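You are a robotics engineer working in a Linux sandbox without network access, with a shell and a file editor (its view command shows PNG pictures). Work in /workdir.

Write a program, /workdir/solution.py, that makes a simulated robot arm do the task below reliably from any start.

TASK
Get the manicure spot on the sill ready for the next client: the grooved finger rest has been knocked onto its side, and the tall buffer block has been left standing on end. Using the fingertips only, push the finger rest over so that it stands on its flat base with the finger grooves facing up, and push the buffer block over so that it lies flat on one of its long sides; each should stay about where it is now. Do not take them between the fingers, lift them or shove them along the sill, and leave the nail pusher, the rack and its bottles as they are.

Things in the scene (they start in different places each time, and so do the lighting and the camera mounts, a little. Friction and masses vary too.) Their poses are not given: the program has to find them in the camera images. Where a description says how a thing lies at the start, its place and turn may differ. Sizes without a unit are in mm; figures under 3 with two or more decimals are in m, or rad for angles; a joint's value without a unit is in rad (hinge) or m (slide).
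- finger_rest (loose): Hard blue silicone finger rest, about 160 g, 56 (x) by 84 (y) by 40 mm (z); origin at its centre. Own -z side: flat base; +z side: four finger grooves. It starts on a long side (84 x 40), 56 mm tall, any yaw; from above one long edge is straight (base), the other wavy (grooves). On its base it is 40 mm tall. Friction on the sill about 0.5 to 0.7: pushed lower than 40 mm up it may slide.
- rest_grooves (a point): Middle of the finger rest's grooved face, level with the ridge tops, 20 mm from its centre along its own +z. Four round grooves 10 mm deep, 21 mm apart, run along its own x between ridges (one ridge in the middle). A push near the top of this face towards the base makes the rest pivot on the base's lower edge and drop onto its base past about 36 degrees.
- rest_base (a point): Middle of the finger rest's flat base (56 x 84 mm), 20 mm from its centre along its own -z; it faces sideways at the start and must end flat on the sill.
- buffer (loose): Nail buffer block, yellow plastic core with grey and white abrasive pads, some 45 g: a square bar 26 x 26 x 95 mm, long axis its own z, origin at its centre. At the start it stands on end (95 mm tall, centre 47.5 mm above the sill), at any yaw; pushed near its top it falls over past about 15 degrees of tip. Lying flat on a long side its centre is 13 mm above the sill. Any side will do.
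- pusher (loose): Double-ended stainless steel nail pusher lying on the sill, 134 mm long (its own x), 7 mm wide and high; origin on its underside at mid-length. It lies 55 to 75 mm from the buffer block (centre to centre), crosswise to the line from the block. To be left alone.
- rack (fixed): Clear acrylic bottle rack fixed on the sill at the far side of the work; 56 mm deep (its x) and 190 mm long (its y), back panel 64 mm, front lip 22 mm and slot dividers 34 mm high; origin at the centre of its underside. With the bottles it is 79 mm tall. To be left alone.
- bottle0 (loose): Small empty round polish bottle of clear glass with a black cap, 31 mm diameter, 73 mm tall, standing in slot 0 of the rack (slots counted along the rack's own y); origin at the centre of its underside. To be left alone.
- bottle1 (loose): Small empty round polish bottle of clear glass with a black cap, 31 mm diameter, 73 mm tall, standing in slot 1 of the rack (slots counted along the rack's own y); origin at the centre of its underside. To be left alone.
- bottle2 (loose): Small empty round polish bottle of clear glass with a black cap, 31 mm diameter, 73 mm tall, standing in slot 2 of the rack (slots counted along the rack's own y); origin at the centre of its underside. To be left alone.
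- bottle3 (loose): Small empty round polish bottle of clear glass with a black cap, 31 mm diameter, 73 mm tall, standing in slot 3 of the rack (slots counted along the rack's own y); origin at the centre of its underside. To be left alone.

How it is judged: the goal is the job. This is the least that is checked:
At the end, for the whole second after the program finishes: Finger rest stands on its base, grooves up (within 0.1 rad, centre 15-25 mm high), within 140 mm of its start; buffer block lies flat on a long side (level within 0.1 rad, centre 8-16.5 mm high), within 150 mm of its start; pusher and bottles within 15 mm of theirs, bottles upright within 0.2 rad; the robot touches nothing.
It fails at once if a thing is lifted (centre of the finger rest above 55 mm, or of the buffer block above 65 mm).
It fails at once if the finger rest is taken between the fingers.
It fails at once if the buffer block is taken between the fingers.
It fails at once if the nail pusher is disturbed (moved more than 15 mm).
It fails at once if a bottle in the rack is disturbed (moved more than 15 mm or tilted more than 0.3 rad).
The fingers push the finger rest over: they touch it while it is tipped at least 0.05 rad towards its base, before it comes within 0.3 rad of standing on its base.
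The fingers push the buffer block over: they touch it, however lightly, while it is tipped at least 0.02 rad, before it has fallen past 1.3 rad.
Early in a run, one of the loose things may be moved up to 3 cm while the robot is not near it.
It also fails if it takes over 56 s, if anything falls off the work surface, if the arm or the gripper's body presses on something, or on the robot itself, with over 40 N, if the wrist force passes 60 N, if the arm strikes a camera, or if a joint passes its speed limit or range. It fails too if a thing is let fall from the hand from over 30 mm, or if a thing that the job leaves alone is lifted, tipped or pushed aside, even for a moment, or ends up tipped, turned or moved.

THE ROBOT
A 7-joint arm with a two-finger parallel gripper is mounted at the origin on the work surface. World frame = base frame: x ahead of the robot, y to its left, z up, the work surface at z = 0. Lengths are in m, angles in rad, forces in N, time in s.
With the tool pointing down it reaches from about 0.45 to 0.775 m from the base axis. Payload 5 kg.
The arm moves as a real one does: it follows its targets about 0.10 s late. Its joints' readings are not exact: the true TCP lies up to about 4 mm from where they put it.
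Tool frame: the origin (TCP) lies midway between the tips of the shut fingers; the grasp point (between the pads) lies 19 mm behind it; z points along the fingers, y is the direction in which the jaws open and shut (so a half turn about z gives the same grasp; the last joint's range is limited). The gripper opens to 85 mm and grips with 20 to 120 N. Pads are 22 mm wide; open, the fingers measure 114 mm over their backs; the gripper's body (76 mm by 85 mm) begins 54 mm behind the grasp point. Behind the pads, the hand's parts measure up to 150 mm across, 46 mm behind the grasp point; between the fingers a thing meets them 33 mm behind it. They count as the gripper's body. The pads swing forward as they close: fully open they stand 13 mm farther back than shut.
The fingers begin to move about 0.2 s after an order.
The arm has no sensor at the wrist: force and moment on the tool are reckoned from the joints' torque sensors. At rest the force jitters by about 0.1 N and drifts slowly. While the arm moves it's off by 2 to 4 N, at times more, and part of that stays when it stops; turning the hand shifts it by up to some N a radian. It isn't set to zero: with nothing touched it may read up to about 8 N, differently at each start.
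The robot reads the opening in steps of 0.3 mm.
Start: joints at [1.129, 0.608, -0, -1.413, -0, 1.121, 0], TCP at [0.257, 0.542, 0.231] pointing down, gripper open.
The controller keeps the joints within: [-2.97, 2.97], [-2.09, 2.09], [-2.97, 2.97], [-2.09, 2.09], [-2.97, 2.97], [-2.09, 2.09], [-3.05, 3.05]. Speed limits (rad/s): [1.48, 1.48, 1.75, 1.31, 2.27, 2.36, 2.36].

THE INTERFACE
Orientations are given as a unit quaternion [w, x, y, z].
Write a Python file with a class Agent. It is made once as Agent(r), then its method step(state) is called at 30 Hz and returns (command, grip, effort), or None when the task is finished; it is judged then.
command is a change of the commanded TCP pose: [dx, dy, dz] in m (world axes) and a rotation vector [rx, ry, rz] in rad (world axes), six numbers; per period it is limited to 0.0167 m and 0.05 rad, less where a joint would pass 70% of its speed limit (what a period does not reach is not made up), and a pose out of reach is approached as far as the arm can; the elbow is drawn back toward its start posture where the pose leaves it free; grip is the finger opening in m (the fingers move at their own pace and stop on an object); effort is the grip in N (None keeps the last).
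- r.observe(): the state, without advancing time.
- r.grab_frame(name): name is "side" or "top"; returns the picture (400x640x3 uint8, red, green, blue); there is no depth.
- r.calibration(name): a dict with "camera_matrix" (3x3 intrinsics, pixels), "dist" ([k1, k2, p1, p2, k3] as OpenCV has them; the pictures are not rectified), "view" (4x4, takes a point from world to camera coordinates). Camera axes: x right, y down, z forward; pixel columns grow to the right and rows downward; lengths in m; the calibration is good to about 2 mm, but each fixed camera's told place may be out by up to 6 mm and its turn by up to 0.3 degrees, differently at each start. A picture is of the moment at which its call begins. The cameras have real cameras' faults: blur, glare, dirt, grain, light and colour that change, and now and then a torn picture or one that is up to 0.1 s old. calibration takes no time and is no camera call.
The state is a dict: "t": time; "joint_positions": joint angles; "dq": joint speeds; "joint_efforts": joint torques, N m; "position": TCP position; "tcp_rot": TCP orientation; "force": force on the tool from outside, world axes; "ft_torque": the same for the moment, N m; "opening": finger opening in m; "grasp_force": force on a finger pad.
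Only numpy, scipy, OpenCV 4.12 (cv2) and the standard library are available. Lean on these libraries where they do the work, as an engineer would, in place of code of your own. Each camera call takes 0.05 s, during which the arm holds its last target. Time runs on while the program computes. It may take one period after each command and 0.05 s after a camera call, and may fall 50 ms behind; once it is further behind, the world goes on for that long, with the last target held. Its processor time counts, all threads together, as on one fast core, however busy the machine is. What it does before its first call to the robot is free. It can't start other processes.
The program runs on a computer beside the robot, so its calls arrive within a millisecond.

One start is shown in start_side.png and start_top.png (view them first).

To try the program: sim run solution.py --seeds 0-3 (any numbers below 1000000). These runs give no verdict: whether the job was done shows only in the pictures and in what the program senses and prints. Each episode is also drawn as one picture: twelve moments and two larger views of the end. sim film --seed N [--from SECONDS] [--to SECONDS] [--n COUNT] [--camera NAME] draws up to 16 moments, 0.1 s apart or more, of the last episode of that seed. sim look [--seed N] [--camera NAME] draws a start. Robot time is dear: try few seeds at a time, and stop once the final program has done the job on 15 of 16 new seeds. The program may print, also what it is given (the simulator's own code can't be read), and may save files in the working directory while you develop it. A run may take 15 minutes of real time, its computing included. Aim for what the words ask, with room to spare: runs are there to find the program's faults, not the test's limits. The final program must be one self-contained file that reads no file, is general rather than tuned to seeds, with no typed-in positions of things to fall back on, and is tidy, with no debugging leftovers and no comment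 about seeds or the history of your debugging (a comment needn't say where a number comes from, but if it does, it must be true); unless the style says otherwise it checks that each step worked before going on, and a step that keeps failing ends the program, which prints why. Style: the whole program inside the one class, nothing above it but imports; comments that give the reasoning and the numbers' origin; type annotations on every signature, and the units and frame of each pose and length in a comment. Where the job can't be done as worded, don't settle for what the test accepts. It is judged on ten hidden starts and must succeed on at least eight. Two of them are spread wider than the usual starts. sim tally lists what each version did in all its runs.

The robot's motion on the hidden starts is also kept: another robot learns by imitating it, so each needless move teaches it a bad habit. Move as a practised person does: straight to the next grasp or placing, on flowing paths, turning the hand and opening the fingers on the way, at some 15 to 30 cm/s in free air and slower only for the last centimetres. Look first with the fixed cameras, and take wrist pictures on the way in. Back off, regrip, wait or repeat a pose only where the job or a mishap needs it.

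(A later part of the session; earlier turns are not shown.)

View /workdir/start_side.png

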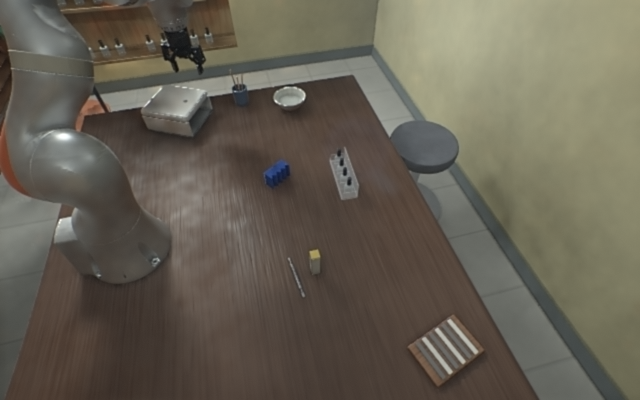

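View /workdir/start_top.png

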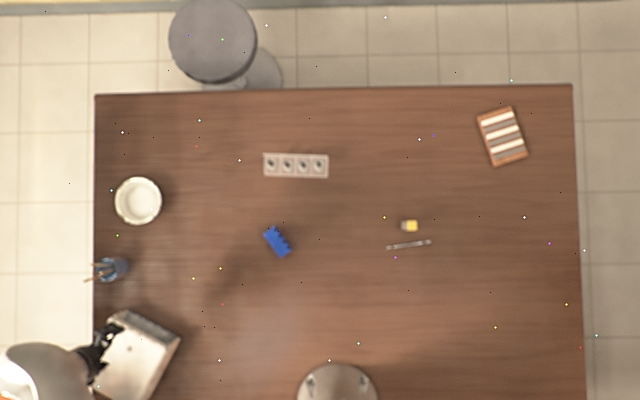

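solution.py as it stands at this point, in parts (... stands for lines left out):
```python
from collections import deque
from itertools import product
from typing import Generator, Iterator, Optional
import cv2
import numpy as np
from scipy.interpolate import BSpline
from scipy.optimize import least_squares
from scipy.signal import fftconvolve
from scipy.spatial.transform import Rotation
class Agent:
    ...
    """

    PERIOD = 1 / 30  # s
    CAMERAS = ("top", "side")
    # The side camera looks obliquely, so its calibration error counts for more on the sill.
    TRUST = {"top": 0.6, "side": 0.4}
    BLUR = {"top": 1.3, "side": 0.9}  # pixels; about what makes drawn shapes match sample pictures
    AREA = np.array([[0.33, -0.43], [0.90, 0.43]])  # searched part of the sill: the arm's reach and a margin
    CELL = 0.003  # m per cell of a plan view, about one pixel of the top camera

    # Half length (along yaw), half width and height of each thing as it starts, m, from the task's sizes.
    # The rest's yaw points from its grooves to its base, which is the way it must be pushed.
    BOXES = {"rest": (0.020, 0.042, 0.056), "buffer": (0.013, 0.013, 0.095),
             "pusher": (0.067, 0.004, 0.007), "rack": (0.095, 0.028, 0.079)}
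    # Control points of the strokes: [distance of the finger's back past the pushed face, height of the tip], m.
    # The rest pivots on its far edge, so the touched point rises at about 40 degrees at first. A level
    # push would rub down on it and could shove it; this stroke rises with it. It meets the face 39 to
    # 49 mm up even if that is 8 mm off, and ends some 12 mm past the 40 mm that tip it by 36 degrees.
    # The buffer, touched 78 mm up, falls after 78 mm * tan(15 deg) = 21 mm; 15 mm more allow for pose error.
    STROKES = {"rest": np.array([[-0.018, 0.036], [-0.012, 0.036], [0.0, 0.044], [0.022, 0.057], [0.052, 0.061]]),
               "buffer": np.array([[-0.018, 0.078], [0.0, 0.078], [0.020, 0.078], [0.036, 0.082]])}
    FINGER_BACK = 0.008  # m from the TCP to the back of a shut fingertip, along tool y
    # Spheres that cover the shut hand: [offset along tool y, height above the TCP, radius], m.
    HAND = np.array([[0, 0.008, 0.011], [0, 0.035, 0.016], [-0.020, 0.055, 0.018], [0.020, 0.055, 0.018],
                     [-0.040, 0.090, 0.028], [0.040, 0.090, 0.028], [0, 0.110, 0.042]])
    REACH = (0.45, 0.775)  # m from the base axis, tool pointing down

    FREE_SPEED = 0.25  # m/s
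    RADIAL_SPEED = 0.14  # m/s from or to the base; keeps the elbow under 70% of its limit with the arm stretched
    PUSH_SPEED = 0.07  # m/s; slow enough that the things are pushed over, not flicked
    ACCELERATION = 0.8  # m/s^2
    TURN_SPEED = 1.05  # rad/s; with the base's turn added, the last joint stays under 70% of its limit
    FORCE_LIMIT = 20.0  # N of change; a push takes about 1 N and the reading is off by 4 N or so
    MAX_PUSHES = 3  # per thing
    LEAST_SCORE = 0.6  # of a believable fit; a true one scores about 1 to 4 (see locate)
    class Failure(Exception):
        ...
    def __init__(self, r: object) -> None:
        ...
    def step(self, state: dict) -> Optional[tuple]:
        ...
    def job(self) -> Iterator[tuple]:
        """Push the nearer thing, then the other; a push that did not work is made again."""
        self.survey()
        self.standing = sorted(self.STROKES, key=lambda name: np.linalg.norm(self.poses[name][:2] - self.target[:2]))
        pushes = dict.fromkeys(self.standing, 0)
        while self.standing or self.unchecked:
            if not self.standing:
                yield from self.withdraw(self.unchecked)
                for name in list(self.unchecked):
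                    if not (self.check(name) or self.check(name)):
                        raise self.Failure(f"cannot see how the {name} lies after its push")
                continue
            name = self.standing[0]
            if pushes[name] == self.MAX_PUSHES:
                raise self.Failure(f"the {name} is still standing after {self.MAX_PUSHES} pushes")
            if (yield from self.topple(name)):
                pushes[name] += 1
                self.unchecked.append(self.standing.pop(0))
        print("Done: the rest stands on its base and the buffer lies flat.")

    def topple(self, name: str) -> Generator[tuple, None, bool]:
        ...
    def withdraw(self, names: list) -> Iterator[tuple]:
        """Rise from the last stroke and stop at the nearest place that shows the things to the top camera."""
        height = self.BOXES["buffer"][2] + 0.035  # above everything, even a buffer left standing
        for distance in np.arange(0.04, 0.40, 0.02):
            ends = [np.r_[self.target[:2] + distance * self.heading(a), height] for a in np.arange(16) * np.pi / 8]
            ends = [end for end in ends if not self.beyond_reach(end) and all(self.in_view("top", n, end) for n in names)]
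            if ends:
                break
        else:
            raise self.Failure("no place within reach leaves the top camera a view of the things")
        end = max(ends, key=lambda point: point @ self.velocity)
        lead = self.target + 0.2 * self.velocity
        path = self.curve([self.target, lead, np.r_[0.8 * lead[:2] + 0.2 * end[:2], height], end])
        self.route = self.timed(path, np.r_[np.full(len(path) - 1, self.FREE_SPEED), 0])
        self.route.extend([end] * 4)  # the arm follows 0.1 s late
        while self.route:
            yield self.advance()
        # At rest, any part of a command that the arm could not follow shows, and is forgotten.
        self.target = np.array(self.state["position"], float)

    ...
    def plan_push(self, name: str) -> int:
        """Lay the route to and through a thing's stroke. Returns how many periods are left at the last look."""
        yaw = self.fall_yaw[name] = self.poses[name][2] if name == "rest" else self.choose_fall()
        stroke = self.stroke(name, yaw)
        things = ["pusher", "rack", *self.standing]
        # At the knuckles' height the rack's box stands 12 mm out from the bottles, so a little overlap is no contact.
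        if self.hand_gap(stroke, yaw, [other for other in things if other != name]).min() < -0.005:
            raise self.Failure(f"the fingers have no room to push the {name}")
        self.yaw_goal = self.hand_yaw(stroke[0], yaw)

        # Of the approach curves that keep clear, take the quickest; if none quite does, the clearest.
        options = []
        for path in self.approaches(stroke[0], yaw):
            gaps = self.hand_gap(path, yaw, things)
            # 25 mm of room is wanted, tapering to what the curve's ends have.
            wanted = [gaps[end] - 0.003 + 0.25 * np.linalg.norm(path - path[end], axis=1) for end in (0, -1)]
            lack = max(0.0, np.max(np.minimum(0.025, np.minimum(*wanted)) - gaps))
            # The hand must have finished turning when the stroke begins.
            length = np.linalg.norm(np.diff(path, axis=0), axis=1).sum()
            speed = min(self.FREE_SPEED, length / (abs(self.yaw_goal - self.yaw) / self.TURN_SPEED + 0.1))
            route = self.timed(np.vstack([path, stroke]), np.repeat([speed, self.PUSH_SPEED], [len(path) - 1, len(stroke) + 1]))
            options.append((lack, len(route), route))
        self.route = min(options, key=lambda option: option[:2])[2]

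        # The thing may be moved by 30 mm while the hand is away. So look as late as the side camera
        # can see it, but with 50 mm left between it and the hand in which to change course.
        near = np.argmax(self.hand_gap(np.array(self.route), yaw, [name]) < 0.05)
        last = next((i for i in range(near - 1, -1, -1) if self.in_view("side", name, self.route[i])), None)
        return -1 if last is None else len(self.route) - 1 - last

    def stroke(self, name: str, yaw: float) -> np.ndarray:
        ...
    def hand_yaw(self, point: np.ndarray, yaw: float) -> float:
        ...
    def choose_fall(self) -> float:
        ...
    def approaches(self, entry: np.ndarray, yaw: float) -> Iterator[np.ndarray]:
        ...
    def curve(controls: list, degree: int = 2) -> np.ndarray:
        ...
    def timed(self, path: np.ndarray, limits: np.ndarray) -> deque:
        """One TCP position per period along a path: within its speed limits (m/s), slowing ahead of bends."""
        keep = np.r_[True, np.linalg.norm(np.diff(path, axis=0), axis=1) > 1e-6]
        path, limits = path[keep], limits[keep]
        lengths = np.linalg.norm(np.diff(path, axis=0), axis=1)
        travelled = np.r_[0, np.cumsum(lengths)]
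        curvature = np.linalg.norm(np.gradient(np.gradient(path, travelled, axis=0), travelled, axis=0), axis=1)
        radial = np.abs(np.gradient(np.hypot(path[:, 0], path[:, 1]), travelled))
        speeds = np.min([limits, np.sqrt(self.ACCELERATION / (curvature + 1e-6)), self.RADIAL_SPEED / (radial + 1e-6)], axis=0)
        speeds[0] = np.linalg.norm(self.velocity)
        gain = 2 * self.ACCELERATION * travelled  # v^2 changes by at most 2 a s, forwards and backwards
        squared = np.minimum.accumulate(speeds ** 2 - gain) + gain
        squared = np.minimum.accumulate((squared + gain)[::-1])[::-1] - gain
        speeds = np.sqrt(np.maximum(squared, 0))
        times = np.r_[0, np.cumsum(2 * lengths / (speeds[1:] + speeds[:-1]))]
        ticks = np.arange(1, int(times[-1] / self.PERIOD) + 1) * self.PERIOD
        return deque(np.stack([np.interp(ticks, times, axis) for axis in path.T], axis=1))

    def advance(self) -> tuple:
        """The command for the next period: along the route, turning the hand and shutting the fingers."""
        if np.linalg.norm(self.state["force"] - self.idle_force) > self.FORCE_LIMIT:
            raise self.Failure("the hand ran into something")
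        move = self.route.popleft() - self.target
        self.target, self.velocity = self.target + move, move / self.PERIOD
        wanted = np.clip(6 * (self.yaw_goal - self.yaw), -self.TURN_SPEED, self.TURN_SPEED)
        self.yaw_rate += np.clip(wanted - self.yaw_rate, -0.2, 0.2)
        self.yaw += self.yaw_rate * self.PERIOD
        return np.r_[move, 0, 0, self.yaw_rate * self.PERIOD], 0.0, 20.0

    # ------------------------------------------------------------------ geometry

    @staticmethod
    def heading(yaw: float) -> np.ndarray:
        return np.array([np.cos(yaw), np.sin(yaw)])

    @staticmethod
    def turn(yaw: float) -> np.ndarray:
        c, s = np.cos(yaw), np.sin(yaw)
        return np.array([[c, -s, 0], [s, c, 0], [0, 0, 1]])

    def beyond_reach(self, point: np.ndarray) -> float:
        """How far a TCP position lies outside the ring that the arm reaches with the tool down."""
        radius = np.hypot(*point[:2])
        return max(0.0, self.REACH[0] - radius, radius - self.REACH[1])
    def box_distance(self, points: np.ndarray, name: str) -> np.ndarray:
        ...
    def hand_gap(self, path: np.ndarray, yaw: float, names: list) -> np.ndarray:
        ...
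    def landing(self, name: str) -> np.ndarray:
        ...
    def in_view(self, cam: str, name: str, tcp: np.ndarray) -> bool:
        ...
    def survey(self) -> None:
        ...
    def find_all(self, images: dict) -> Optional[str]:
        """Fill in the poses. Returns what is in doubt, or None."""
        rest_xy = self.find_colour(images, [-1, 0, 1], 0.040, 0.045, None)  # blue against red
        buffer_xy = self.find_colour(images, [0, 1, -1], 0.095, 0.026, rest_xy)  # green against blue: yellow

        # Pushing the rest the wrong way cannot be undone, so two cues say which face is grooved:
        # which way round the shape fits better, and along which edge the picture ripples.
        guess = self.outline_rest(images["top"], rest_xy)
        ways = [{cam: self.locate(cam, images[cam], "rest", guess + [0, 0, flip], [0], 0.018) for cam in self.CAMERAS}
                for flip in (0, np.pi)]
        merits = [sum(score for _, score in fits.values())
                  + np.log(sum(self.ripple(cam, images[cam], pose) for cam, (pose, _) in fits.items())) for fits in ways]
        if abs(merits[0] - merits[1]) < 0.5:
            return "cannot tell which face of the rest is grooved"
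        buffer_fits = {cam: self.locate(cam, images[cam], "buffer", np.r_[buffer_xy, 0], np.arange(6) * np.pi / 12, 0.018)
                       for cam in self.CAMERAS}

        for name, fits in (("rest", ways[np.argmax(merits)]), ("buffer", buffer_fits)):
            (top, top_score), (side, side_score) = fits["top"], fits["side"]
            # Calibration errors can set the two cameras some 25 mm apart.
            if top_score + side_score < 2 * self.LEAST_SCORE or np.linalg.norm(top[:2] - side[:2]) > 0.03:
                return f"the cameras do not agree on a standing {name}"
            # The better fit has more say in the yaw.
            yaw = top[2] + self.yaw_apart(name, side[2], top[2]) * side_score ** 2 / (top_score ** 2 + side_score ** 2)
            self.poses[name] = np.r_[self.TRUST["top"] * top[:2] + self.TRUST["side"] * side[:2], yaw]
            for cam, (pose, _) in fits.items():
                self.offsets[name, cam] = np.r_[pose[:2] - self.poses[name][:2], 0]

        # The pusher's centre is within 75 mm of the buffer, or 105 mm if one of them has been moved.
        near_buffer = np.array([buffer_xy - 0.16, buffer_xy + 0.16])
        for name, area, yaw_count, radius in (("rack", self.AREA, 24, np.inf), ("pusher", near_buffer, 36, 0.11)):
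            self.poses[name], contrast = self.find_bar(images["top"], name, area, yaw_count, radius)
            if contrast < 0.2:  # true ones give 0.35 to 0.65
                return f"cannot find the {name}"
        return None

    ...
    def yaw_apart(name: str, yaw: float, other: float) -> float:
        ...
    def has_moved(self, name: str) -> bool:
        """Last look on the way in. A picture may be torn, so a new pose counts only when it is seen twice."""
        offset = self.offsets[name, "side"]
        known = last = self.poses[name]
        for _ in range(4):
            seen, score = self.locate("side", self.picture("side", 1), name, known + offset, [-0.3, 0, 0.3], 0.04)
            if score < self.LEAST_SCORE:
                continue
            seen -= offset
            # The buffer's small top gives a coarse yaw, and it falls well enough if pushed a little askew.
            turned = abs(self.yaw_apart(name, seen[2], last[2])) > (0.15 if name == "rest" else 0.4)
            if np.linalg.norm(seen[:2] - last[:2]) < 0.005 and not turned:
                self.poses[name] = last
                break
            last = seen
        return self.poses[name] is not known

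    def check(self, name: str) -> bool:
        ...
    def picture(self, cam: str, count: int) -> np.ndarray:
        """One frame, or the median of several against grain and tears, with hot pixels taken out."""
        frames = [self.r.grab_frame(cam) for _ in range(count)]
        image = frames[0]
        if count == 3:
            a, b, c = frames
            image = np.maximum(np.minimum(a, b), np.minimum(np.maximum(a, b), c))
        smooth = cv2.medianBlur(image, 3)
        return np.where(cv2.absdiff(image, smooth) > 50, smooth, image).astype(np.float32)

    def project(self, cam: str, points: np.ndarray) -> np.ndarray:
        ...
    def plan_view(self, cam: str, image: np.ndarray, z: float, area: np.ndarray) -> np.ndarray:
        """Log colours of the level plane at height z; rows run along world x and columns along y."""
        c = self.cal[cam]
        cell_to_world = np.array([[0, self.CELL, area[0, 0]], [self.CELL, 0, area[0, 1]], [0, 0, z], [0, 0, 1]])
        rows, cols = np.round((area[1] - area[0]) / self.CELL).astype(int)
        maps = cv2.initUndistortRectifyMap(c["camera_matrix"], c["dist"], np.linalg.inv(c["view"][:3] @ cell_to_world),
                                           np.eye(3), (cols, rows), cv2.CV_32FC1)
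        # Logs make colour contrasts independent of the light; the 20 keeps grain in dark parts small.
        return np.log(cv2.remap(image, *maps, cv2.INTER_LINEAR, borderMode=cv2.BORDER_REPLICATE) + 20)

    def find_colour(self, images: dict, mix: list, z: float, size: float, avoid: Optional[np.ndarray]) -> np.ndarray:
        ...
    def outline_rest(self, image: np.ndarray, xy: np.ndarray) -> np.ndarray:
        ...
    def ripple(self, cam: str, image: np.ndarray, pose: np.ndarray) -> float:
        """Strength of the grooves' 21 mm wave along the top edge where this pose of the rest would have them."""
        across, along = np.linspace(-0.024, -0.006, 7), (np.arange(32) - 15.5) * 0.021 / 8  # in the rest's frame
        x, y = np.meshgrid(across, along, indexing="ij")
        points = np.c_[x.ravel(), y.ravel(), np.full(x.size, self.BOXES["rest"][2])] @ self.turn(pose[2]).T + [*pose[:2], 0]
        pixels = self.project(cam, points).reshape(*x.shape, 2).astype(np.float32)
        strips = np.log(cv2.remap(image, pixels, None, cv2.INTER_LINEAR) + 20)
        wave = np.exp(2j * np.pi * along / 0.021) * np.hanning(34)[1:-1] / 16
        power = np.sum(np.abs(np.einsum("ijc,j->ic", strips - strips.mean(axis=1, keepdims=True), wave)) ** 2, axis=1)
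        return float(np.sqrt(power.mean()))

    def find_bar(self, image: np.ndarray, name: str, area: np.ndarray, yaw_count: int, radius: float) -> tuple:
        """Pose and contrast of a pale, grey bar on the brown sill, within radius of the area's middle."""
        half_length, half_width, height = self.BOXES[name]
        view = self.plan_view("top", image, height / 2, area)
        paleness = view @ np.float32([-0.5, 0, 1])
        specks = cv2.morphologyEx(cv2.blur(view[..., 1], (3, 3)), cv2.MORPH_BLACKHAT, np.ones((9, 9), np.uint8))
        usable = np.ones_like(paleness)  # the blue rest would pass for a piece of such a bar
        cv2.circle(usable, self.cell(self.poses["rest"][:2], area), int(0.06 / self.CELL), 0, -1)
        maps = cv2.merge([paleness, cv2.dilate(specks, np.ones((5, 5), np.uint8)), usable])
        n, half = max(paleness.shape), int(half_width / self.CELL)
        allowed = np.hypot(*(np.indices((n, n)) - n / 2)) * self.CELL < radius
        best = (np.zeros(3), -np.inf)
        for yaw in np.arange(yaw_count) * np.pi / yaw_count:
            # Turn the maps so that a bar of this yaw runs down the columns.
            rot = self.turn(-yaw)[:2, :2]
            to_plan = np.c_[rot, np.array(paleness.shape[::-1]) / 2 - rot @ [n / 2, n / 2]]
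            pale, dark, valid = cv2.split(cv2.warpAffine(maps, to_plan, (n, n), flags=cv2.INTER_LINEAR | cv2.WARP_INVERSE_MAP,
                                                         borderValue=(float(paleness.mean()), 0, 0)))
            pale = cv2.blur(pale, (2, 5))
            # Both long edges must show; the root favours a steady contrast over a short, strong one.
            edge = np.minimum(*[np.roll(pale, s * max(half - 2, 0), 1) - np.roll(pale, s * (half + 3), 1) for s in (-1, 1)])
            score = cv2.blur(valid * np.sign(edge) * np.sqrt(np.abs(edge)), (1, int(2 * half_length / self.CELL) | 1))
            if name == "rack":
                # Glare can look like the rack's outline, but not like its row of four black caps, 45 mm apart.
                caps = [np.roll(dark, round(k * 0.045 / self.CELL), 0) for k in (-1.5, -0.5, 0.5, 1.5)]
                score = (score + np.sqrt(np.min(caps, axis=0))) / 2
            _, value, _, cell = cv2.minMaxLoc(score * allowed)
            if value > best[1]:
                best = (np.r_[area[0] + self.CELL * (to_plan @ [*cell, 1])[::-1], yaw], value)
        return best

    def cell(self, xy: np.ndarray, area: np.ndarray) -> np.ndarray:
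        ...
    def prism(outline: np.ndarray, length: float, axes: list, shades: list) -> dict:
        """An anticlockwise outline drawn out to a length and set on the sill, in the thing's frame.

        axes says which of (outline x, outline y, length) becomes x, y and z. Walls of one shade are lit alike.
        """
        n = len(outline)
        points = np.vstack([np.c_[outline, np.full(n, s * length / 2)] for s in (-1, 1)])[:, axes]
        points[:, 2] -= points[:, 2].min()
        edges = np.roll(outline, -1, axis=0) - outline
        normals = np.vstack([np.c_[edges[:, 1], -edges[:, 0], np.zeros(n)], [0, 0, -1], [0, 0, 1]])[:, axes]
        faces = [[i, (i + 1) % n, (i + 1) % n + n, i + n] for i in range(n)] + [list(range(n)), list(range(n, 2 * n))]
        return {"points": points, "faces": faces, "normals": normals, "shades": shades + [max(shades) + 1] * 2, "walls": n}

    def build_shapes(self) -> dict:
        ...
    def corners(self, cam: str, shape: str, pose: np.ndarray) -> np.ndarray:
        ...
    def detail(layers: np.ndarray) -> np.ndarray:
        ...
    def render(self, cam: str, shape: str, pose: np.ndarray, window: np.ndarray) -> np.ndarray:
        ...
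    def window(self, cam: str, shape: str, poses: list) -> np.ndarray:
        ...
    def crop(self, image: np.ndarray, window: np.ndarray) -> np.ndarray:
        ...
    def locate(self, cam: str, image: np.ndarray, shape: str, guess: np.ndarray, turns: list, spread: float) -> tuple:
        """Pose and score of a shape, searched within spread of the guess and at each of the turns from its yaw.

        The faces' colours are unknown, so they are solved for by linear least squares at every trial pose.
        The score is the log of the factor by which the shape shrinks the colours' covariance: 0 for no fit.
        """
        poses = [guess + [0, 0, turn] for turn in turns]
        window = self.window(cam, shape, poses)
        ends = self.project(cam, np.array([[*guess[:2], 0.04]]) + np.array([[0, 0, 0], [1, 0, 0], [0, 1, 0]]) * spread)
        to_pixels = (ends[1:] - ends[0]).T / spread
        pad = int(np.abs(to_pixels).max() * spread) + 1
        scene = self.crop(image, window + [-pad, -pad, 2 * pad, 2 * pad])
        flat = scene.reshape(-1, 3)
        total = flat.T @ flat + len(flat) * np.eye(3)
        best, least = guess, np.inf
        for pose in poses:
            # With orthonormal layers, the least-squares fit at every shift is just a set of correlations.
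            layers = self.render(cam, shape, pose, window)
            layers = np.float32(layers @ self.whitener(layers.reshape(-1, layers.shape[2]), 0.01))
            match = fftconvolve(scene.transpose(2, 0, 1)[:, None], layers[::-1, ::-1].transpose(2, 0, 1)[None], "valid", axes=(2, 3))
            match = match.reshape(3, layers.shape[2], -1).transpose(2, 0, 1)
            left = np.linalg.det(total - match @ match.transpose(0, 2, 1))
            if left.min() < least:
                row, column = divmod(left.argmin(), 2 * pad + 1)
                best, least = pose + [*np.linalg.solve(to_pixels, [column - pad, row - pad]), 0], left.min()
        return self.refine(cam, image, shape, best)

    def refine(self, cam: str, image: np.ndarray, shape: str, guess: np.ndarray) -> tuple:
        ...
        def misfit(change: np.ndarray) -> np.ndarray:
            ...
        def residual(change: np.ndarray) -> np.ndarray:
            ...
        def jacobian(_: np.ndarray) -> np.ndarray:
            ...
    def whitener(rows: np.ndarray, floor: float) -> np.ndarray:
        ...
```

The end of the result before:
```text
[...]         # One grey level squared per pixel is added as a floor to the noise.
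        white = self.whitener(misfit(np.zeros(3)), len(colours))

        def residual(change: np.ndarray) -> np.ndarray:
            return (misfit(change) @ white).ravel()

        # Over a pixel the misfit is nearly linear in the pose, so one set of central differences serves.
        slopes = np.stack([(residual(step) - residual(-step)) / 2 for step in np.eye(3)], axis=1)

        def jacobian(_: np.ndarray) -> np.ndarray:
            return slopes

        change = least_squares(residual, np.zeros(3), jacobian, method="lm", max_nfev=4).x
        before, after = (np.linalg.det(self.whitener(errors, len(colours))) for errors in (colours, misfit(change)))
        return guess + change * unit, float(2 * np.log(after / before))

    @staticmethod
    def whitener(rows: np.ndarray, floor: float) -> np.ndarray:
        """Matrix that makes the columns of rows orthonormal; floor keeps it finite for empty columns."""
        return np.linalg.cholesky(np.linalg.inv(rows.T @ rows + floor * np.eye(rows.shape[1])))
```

```bash
cd /workdir; python3 - <<'E'
s=open('solution.py').read()
def rep(a,b):
    global s
    assert s.count(a)==1,a
    s=s.replace(a,b)
rep("# searched part of the sill: the arm's reach and a margin","# the part of the sill that is searched")
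rep("# m from the TCP to the back of a shut fingertip, along tool y","# m, roughly, from the TCP to the back of a shut fingertip, along tool y")
rep("# Spheres that cover the shut hand","# Spheres that roughly cover the shut hand")
rep("contrasts independent of the light","contrasts nearly independent of the light")
rep("if not (self.check(name) or self.check(name)):","if not any(self.check(name) for _ in range(2)):")
rep('''            ends = [end for end in ends if not self.beyond_reach(end) and all(self.in_view("top", n, end) for n in names)]
''','''            ends = [end for end in ends
                    if not self.beyond_reach(end) and all(self.in_view("top", name, end) for name in names)]
''')
rep("        end = max(ends, key=lambda point: point @ self.velocity)\n","        end = max(ends, key=lambda point: point @ self.velocity)  # the one most in line with the present motion\n")
rep('''            route = self.timed(np.vstack([path, stroke]), np.repeat([speed, self.PUSH_SPEED], [len(path) - 1, len(stroke) + 1]))
''','''            limits = np.repeat([speed, self.PUSH_SPEED], [len(path) - 1, len(stroke) + 1])
            route = self.timed(np.vstack([path, stroke]), limits)
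''')
rep('''        speeds = np.min([limits, np.sqrt(self.ACCELERATION / (curvature + 1e-6)), self.RADIAL_SPEED / (radial + 1e-6)], axis=0)
''','''        speeds = np.minimum(limits, np.sqrt(self.ACCELERATION / (curvature + 1e-6)))
        speeds = np.minimum(speeds, self.RADIAL_SPEED / (radial + 1e-6))
''')
rep('''        wanted = np.clip(6 *''','''        # The turn eases in by 0.2 rad/s per period and out with a time constant of 1/6 s.
        wanted = np.clip(6 *''')
rep("        return np.r_[move, 0, 0, self.yaw_rate * self.PERIOD], 0.0, 20.0\n","        return np.r_[move, 0, 0, self.yaw_rate * self.PERIOD], 0.0, 20.0  # shut, with the lightest grip\n")
rep('''    def heading(yaw: float) -> np.ndarray:
''','''    def heading(yaw: float) -> np.ndarray:
        """Unit vector [x, y] along a yaw."""
''')
rep('''    def turn(yaw: float) -> np.ndarray:
''','''    def turn(yaw: float) -> np.ndarray:
        """Rotation matrix about z."""
''')
rep('''        ways = [{cam: self.locate(cam, images[cam], "rest", guess + [0, 0, flip], [0], 0.018) for cam in self.CAMERAS}
                for flip in (0, np.pi)]
        merits = [sum(score for _, score in fits.values())
                  + np.log(sum(self.ripple(cam, images[cam], pose) for cam, (pose, _) in fits.items())) for fits in ways]
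''','''        ways = [{cam: self.locate(cam, image, "rest", guess + [0, 0, flip], [-0.15, 0, 0.15], 0.018)
                 for cam, image in images.items()} for flip in (0, np.pi)]
        merits = [sum(score for _, score in fits.values())
                  + np.log(sum(self.ripple(cam, images[cam], pose) for cam, (pose, _) in fits.items()))
                  for fits in ways]
''')
rep('''        buffer_fits = {cam: self.locate(cam, images[cam], "buffer", np.r_[buffer_xy, 0], np.arange(6) * np.pi / 12, 0.018)
                       for cam in self.CAMERAS}
''','''        buffer_fits = {cam: self.locate(cam, image, "buffer", np.r_[buffer_xy, 0], np.arange(6) * np.pi / 12, 0.018)
                       for cam, image in images.items()}
''')
rep("            if score < self.LEAST_SCORE:\n                continue","            if score < self.LEAST_SCORE / 2:  # the thing is known to be there, so a weak fit will do\n                continue")
rep('"""One frame, or the median of several against','"""One frame, or with a count of 3 their median against')
rep('''            pale, dark, valid = cv2.split(cv2.warpAffine(maps, to_plan, (n, n), flags=cv2.INTER_LINEAR | cv2.WARP_INVERSE_MAP,
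                                                         borderValue=(float(paleness.mean()), 0, 0)))
''','''            turned = cv2.warpAffine(maps, to_plan, (n, n), flags=cv2.INTER_LINEAR | cv2.WARP_INVERSE_MAP,
                                    borderValue=(float(paleness.mean()), 0, 0))
            pale, dark, valid = cv2.split(turned)
''')
rep('''            edge = np.minimum(*[np.roll(pale, s * max(half - 2, 0), 1) - np.roll(pale, s * (half + 3), 1) for s in (-1, 1)])
''','''            inside, outside = max(half - 2, 0), half + 3
            edge = np.minimum(*[np.roll(pale, s * inside, 1) - np.roll(pale, s * outside, 1) for s in (-1, 1)])
''')
rep('''            match = fftconvolve(scene.transpose(2, 0, 1)[:, None], layers[::-1, ::-1].transpose(2, 0, 1)[None], "valid", axes=(2, 3))
''','''            kernels = layers[::-1, ::-1].transpose(2, 0, 1)
            match = fftconvolve(scene.transpose(2, 0, 1)[:, None], kernels[None], "valid", axes=(2, 3))
''')
rep('''"normals": normals, "shades": shades + [max(shades) + 1] * 2, "walls": n}''','''"normals": normals, "walls": n,
                "shades": shades + [max(shades) + 1] * 2}''')
rep('''        points = np.c_[x.ravel(), y.ravel(), np.full(x.size, self.BOXES["rest"][2])] @ self.turn(pose[2]).T + [*pose[:2], 0]
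''','''        points = np.c_[x.ravel(), y.ravel(), np.full(x.size, self.BOXES["rest"][2])]
        points = points @ self.turn(pose[2]).T + [*pose[:2], 0]
''')
open('solution.py','w').write(s)
E
OPENBLAS_NUM_THREADS=1 python3 tv.py | grep merit | awk '{print $(NF-1),$NF}' | xargs; sim run solution.py --seeds 2000-2007 | grep -v -e printed
cat > fin.py <<'E'
import sys,glob,cv2,numpy as np
T=[]
for s in range(int(sys.argv[1]),int(sys.argv[2])+1):
    im=cv2.imread(sorted(glob.glob(f'pics/film_*_{s}.png'))[-1])
    a=cv2.resize(im[50:190,90:230],(330,330),interpolation=cv2.INTER_CUBIC);b=cv2.resize(im[810:1030,150:470],(480,330),interpolation=cv2.INTER_CUBIC)
    t=np.hstack([a,b]);cv2.putText(t,str(s),(5,20),0,.7,(255,255,255),2);T.append(t)
cv2.imwrite('fin.png',np.vstack([np.hstack(T[i:i+2]) for i in range(0,len(T),2)]))
E
python3 fin.py 2000 2007
```

View /workdir/fin.png

```text
1.01 2.34 -2.27 -2.58 -1.48 -1.42 1.45 2.08 0.82 2.23 1.7 3.24 0.75 1.68 2.08 2.97 -1.37 -1.5 1.76 1.64 -0.88 -0.73 -1.55 -2.44 1.98 2.59 1.39 2.24 -1.56 -2.1 -1.38 -0.68 1.69 2.47 1.53 2.44 1.53 2.08 1.79 2.94 1.46 2.85 1.53 2.28
seed 2000: ran (9.57 s, 0.09 s of it while the program computed)
  peaks (forces smoothed over 0.04 s; joint_speed as a share of its limit): {'wrist_N': 4.18, 'joint_speed': 0.51}
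    Done: the rest stands on its base and the buffer lies flat.
seed 2001: ran (8.93 s, 0.12 s of it while the program computed)
  peaks (forces smoothed over 0.04 s; joint_speed as a share of its limit): {'wrist_N': 4.14, 'joint_speed': 0.59}
    Done: the rest stands on its base and the buffer lies flat.
seed 2002: ran (10.47 s, 0.09 s of it while the program computed)
  peaks (forces smoothed over 0.04 s; joint_speed as a share of its limit): {'wrist_N': 3.66, 'joint_speed': 0.59}
    Done: the rest stands on its base and the buffer lies flat.
seed 2003: ran (9.37 s, 0.12 s of it while the program computed)
  peaks (forces smoothed over 0.04 s; joint_speed as a share of its limit): {'wrist_N': 4.15, 'joint_speed': 0.58}
    Done: the rest stands on its base and the buffer lies flat.
seed 2004: ran (9.52 s, 0.1 s of it while the program computed)
  peaks (forces smoothed over 0.04 s; joint_speed as a share of its limit): {'wrist_N': 3.7, 'joint_speed': 0.58}
    Done: the rest stands on its base and the buffer lies flat.
seed 2005: ran (9.54 s, 0.11 s of it while the program computed)
  peaks (forces smoothed over 0.04 s; joint_speed as a share of its limit): {'wrist_N': 4.2, 'joint_speed': 0.31}
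    Done: the rest stands on its base and the buffer lies flat.
seed 2006: ran (9.4 s, 0.08 s of it while the program computed)
  peaks (forces smoothed over 0.04 s; joint_speed as a share of its limit): {'wrist_N': 4.13, 'joint_speed': 0.43}
    Done: the rest stands on its base and the buffer lies flat.
seed 2007: ran (9.97 s, 0.06 s of it while the program computed)
  peaks (forces smoothed over 0.04 s; joint_speed as a share of its limit): {'wrist_N': 3.68, 'joint_speed': 0.59}
    Done: the rest stands on its base and the buffer lies flat.
seed 2000 drawn, picture: /workdir/pics/film_51_2000.png
seed 2001 drawn, picture: /workdir/pics/film_51_2001.png
seed 2002 drawn, picture: /workdir/pics/film_51_2002.png
seed 2003 drawn, picture: /workdir/pics/film_51_2003.png
seed 2004 drawn, picture: /workdir/pics/film_51_2004.png
seed 2005 drawn, picture: /workdir/pics/film_51_2005.png
seed 2006 drawn, picture: /workdir/pics/film_51_2006.png
seed 2007 drawn, picture: /workdir/pics/film_51_2007.png
8 run
```

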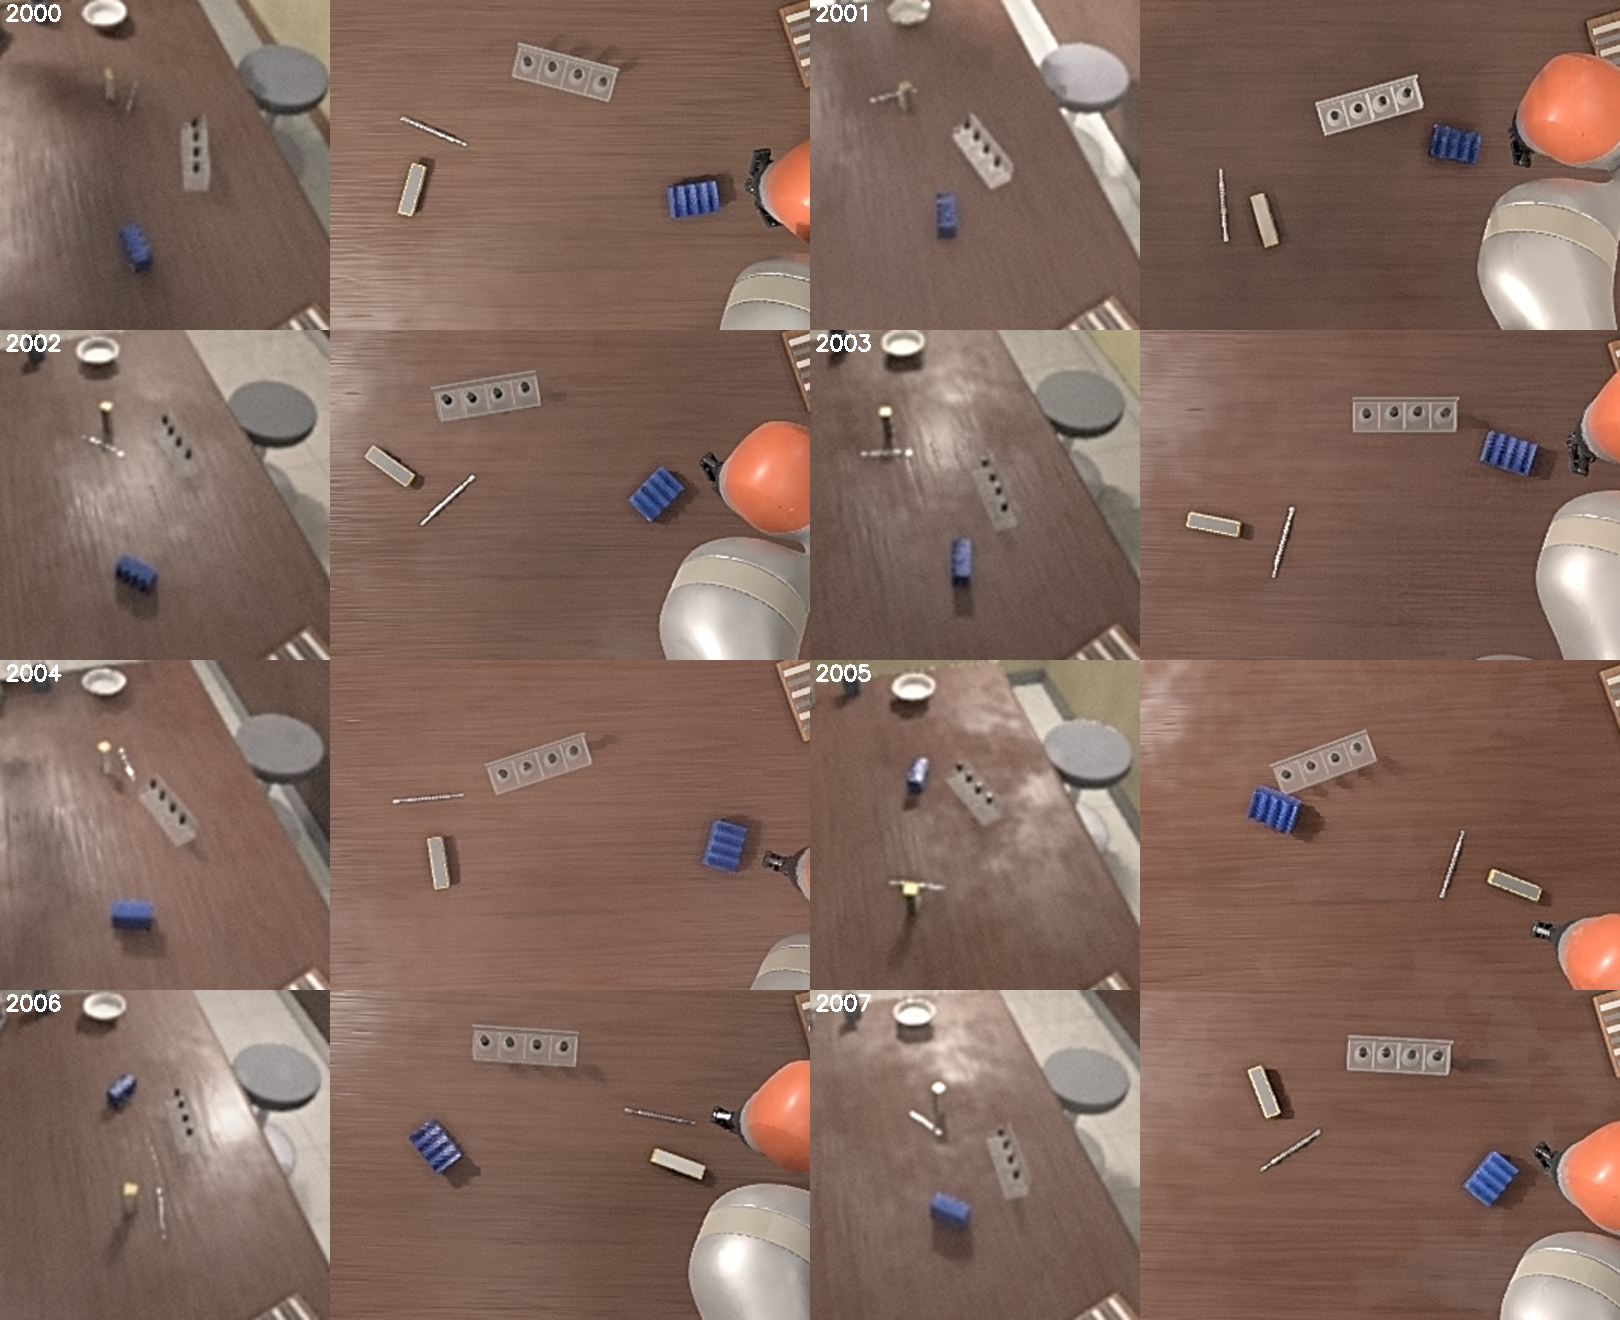

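```bash
cd /workdir; sim run solution.py --seeds 2008-2015 | grep -v -e printed -e drawn; python3 fin.py 2008 2015; sim tally | tail -2; python3 -c "
import cv2,numpy as np
im=cv2.imread('pics/film_51_2005.png');cv2.imwrite('z.png',np.hstack([cv2.resize(im[840:940,200:340],None,fx=5,fy=5,interpolation=cv2.INTER_CUBIC),cv2.resize(im[830:930,840:980],None,fx=5,fy=5,interpolation=cv2.INTER_CUBIC)]))"
```

View /workdir/fin.png

View /workdir/z.png

```text
seed 2008: ran (9.27 s, 0.08 s of it while the program computed)
  peaks (forces smoothed over 0.04 s; joint_speed as a share of its limit): {'wrist_N': 4.13, 'joint_speed': 0.38}
    Done: the rest stands on its base and the buffer lies flat.
seed 2009: ran (9.73 s, 0.08 s of it while the program computed)
  peaks (forces smoothed over 0.04 s; joint_speed as a share of its limit): {'wrist_N': 4.13, 'joint_speed': 0.33}
    Done: the rest stands on its base and the buffer lies flat.
seed 2010: ran (9.42 s, 0.12 s of it while the program computed)
  peaks (forces smoothed over 0.04 s; joint_speed as a share of its limit): {'wrist_N': 3.75, 'joint_speed': 0.33}
    Done: the rest stands on its base and the buffer lies flat.
seed 2011: ran (9.57 s, 0.12 s of it while the program computed)
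  peaks (forces smoothed over 0.04 s; joint_speed as a share of its limit): {'wrist_N': 4.2, 'joint_speed': 0.45}
    Done: the rest stands on its base and the buffer lies flat.
seed 2012: ran (9.47 s, 0.17 s of it while the program computed)
  peaks (forces smoothed over 0.04 s; joint_speed as a share of its limit): {'wrist_N': 3.67, 'joint_speed': 0.57}
    Done: the rest stands on its base and the buffer lies flat.
seed 2013: ran (8.89 s, 0.11 s of it while the program computed)
  peaks (forces smoothed over 0.04 s; joint_speed as a share of its limit): {'wrist_N': 4.2, 'joint_speed': 0.57}
    Done: the rest stands on its base and the buffer lies flat.
seed 2014: ran (9.23 s, 0.12 s of it while the program computed)
  peaks (forces smoothed over 0.04 s; joint_speed as a share of its limit): {'wrist_N': 4.15, 'joint_speed': 0.58}
    Done: the rest stands on its base and the buffer lies flat.
seed 2015: ran (9.1 s, 0.1 s of it while the program computed)
  peaks (forces smoothed over 0.04 s; joint_speed as a share of its limit): {'wrist_N': 4.18, 'joint_speed': 0.56}
    Done: the rest stands on its base and the buffer lies flat.
8 run
version 11, dev.py: 1 runs, on seeds 113; peak wrist force 4 N, highest fall 12 mm, largest shift of a thing to be left alone 0 mm
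version 12, solution.py as it stands: 16 runs, on seeds 2000-2015; peak wrist force 4 N, highest fall 16 mm, largest shift of a thing to be left alone 0 mm
```

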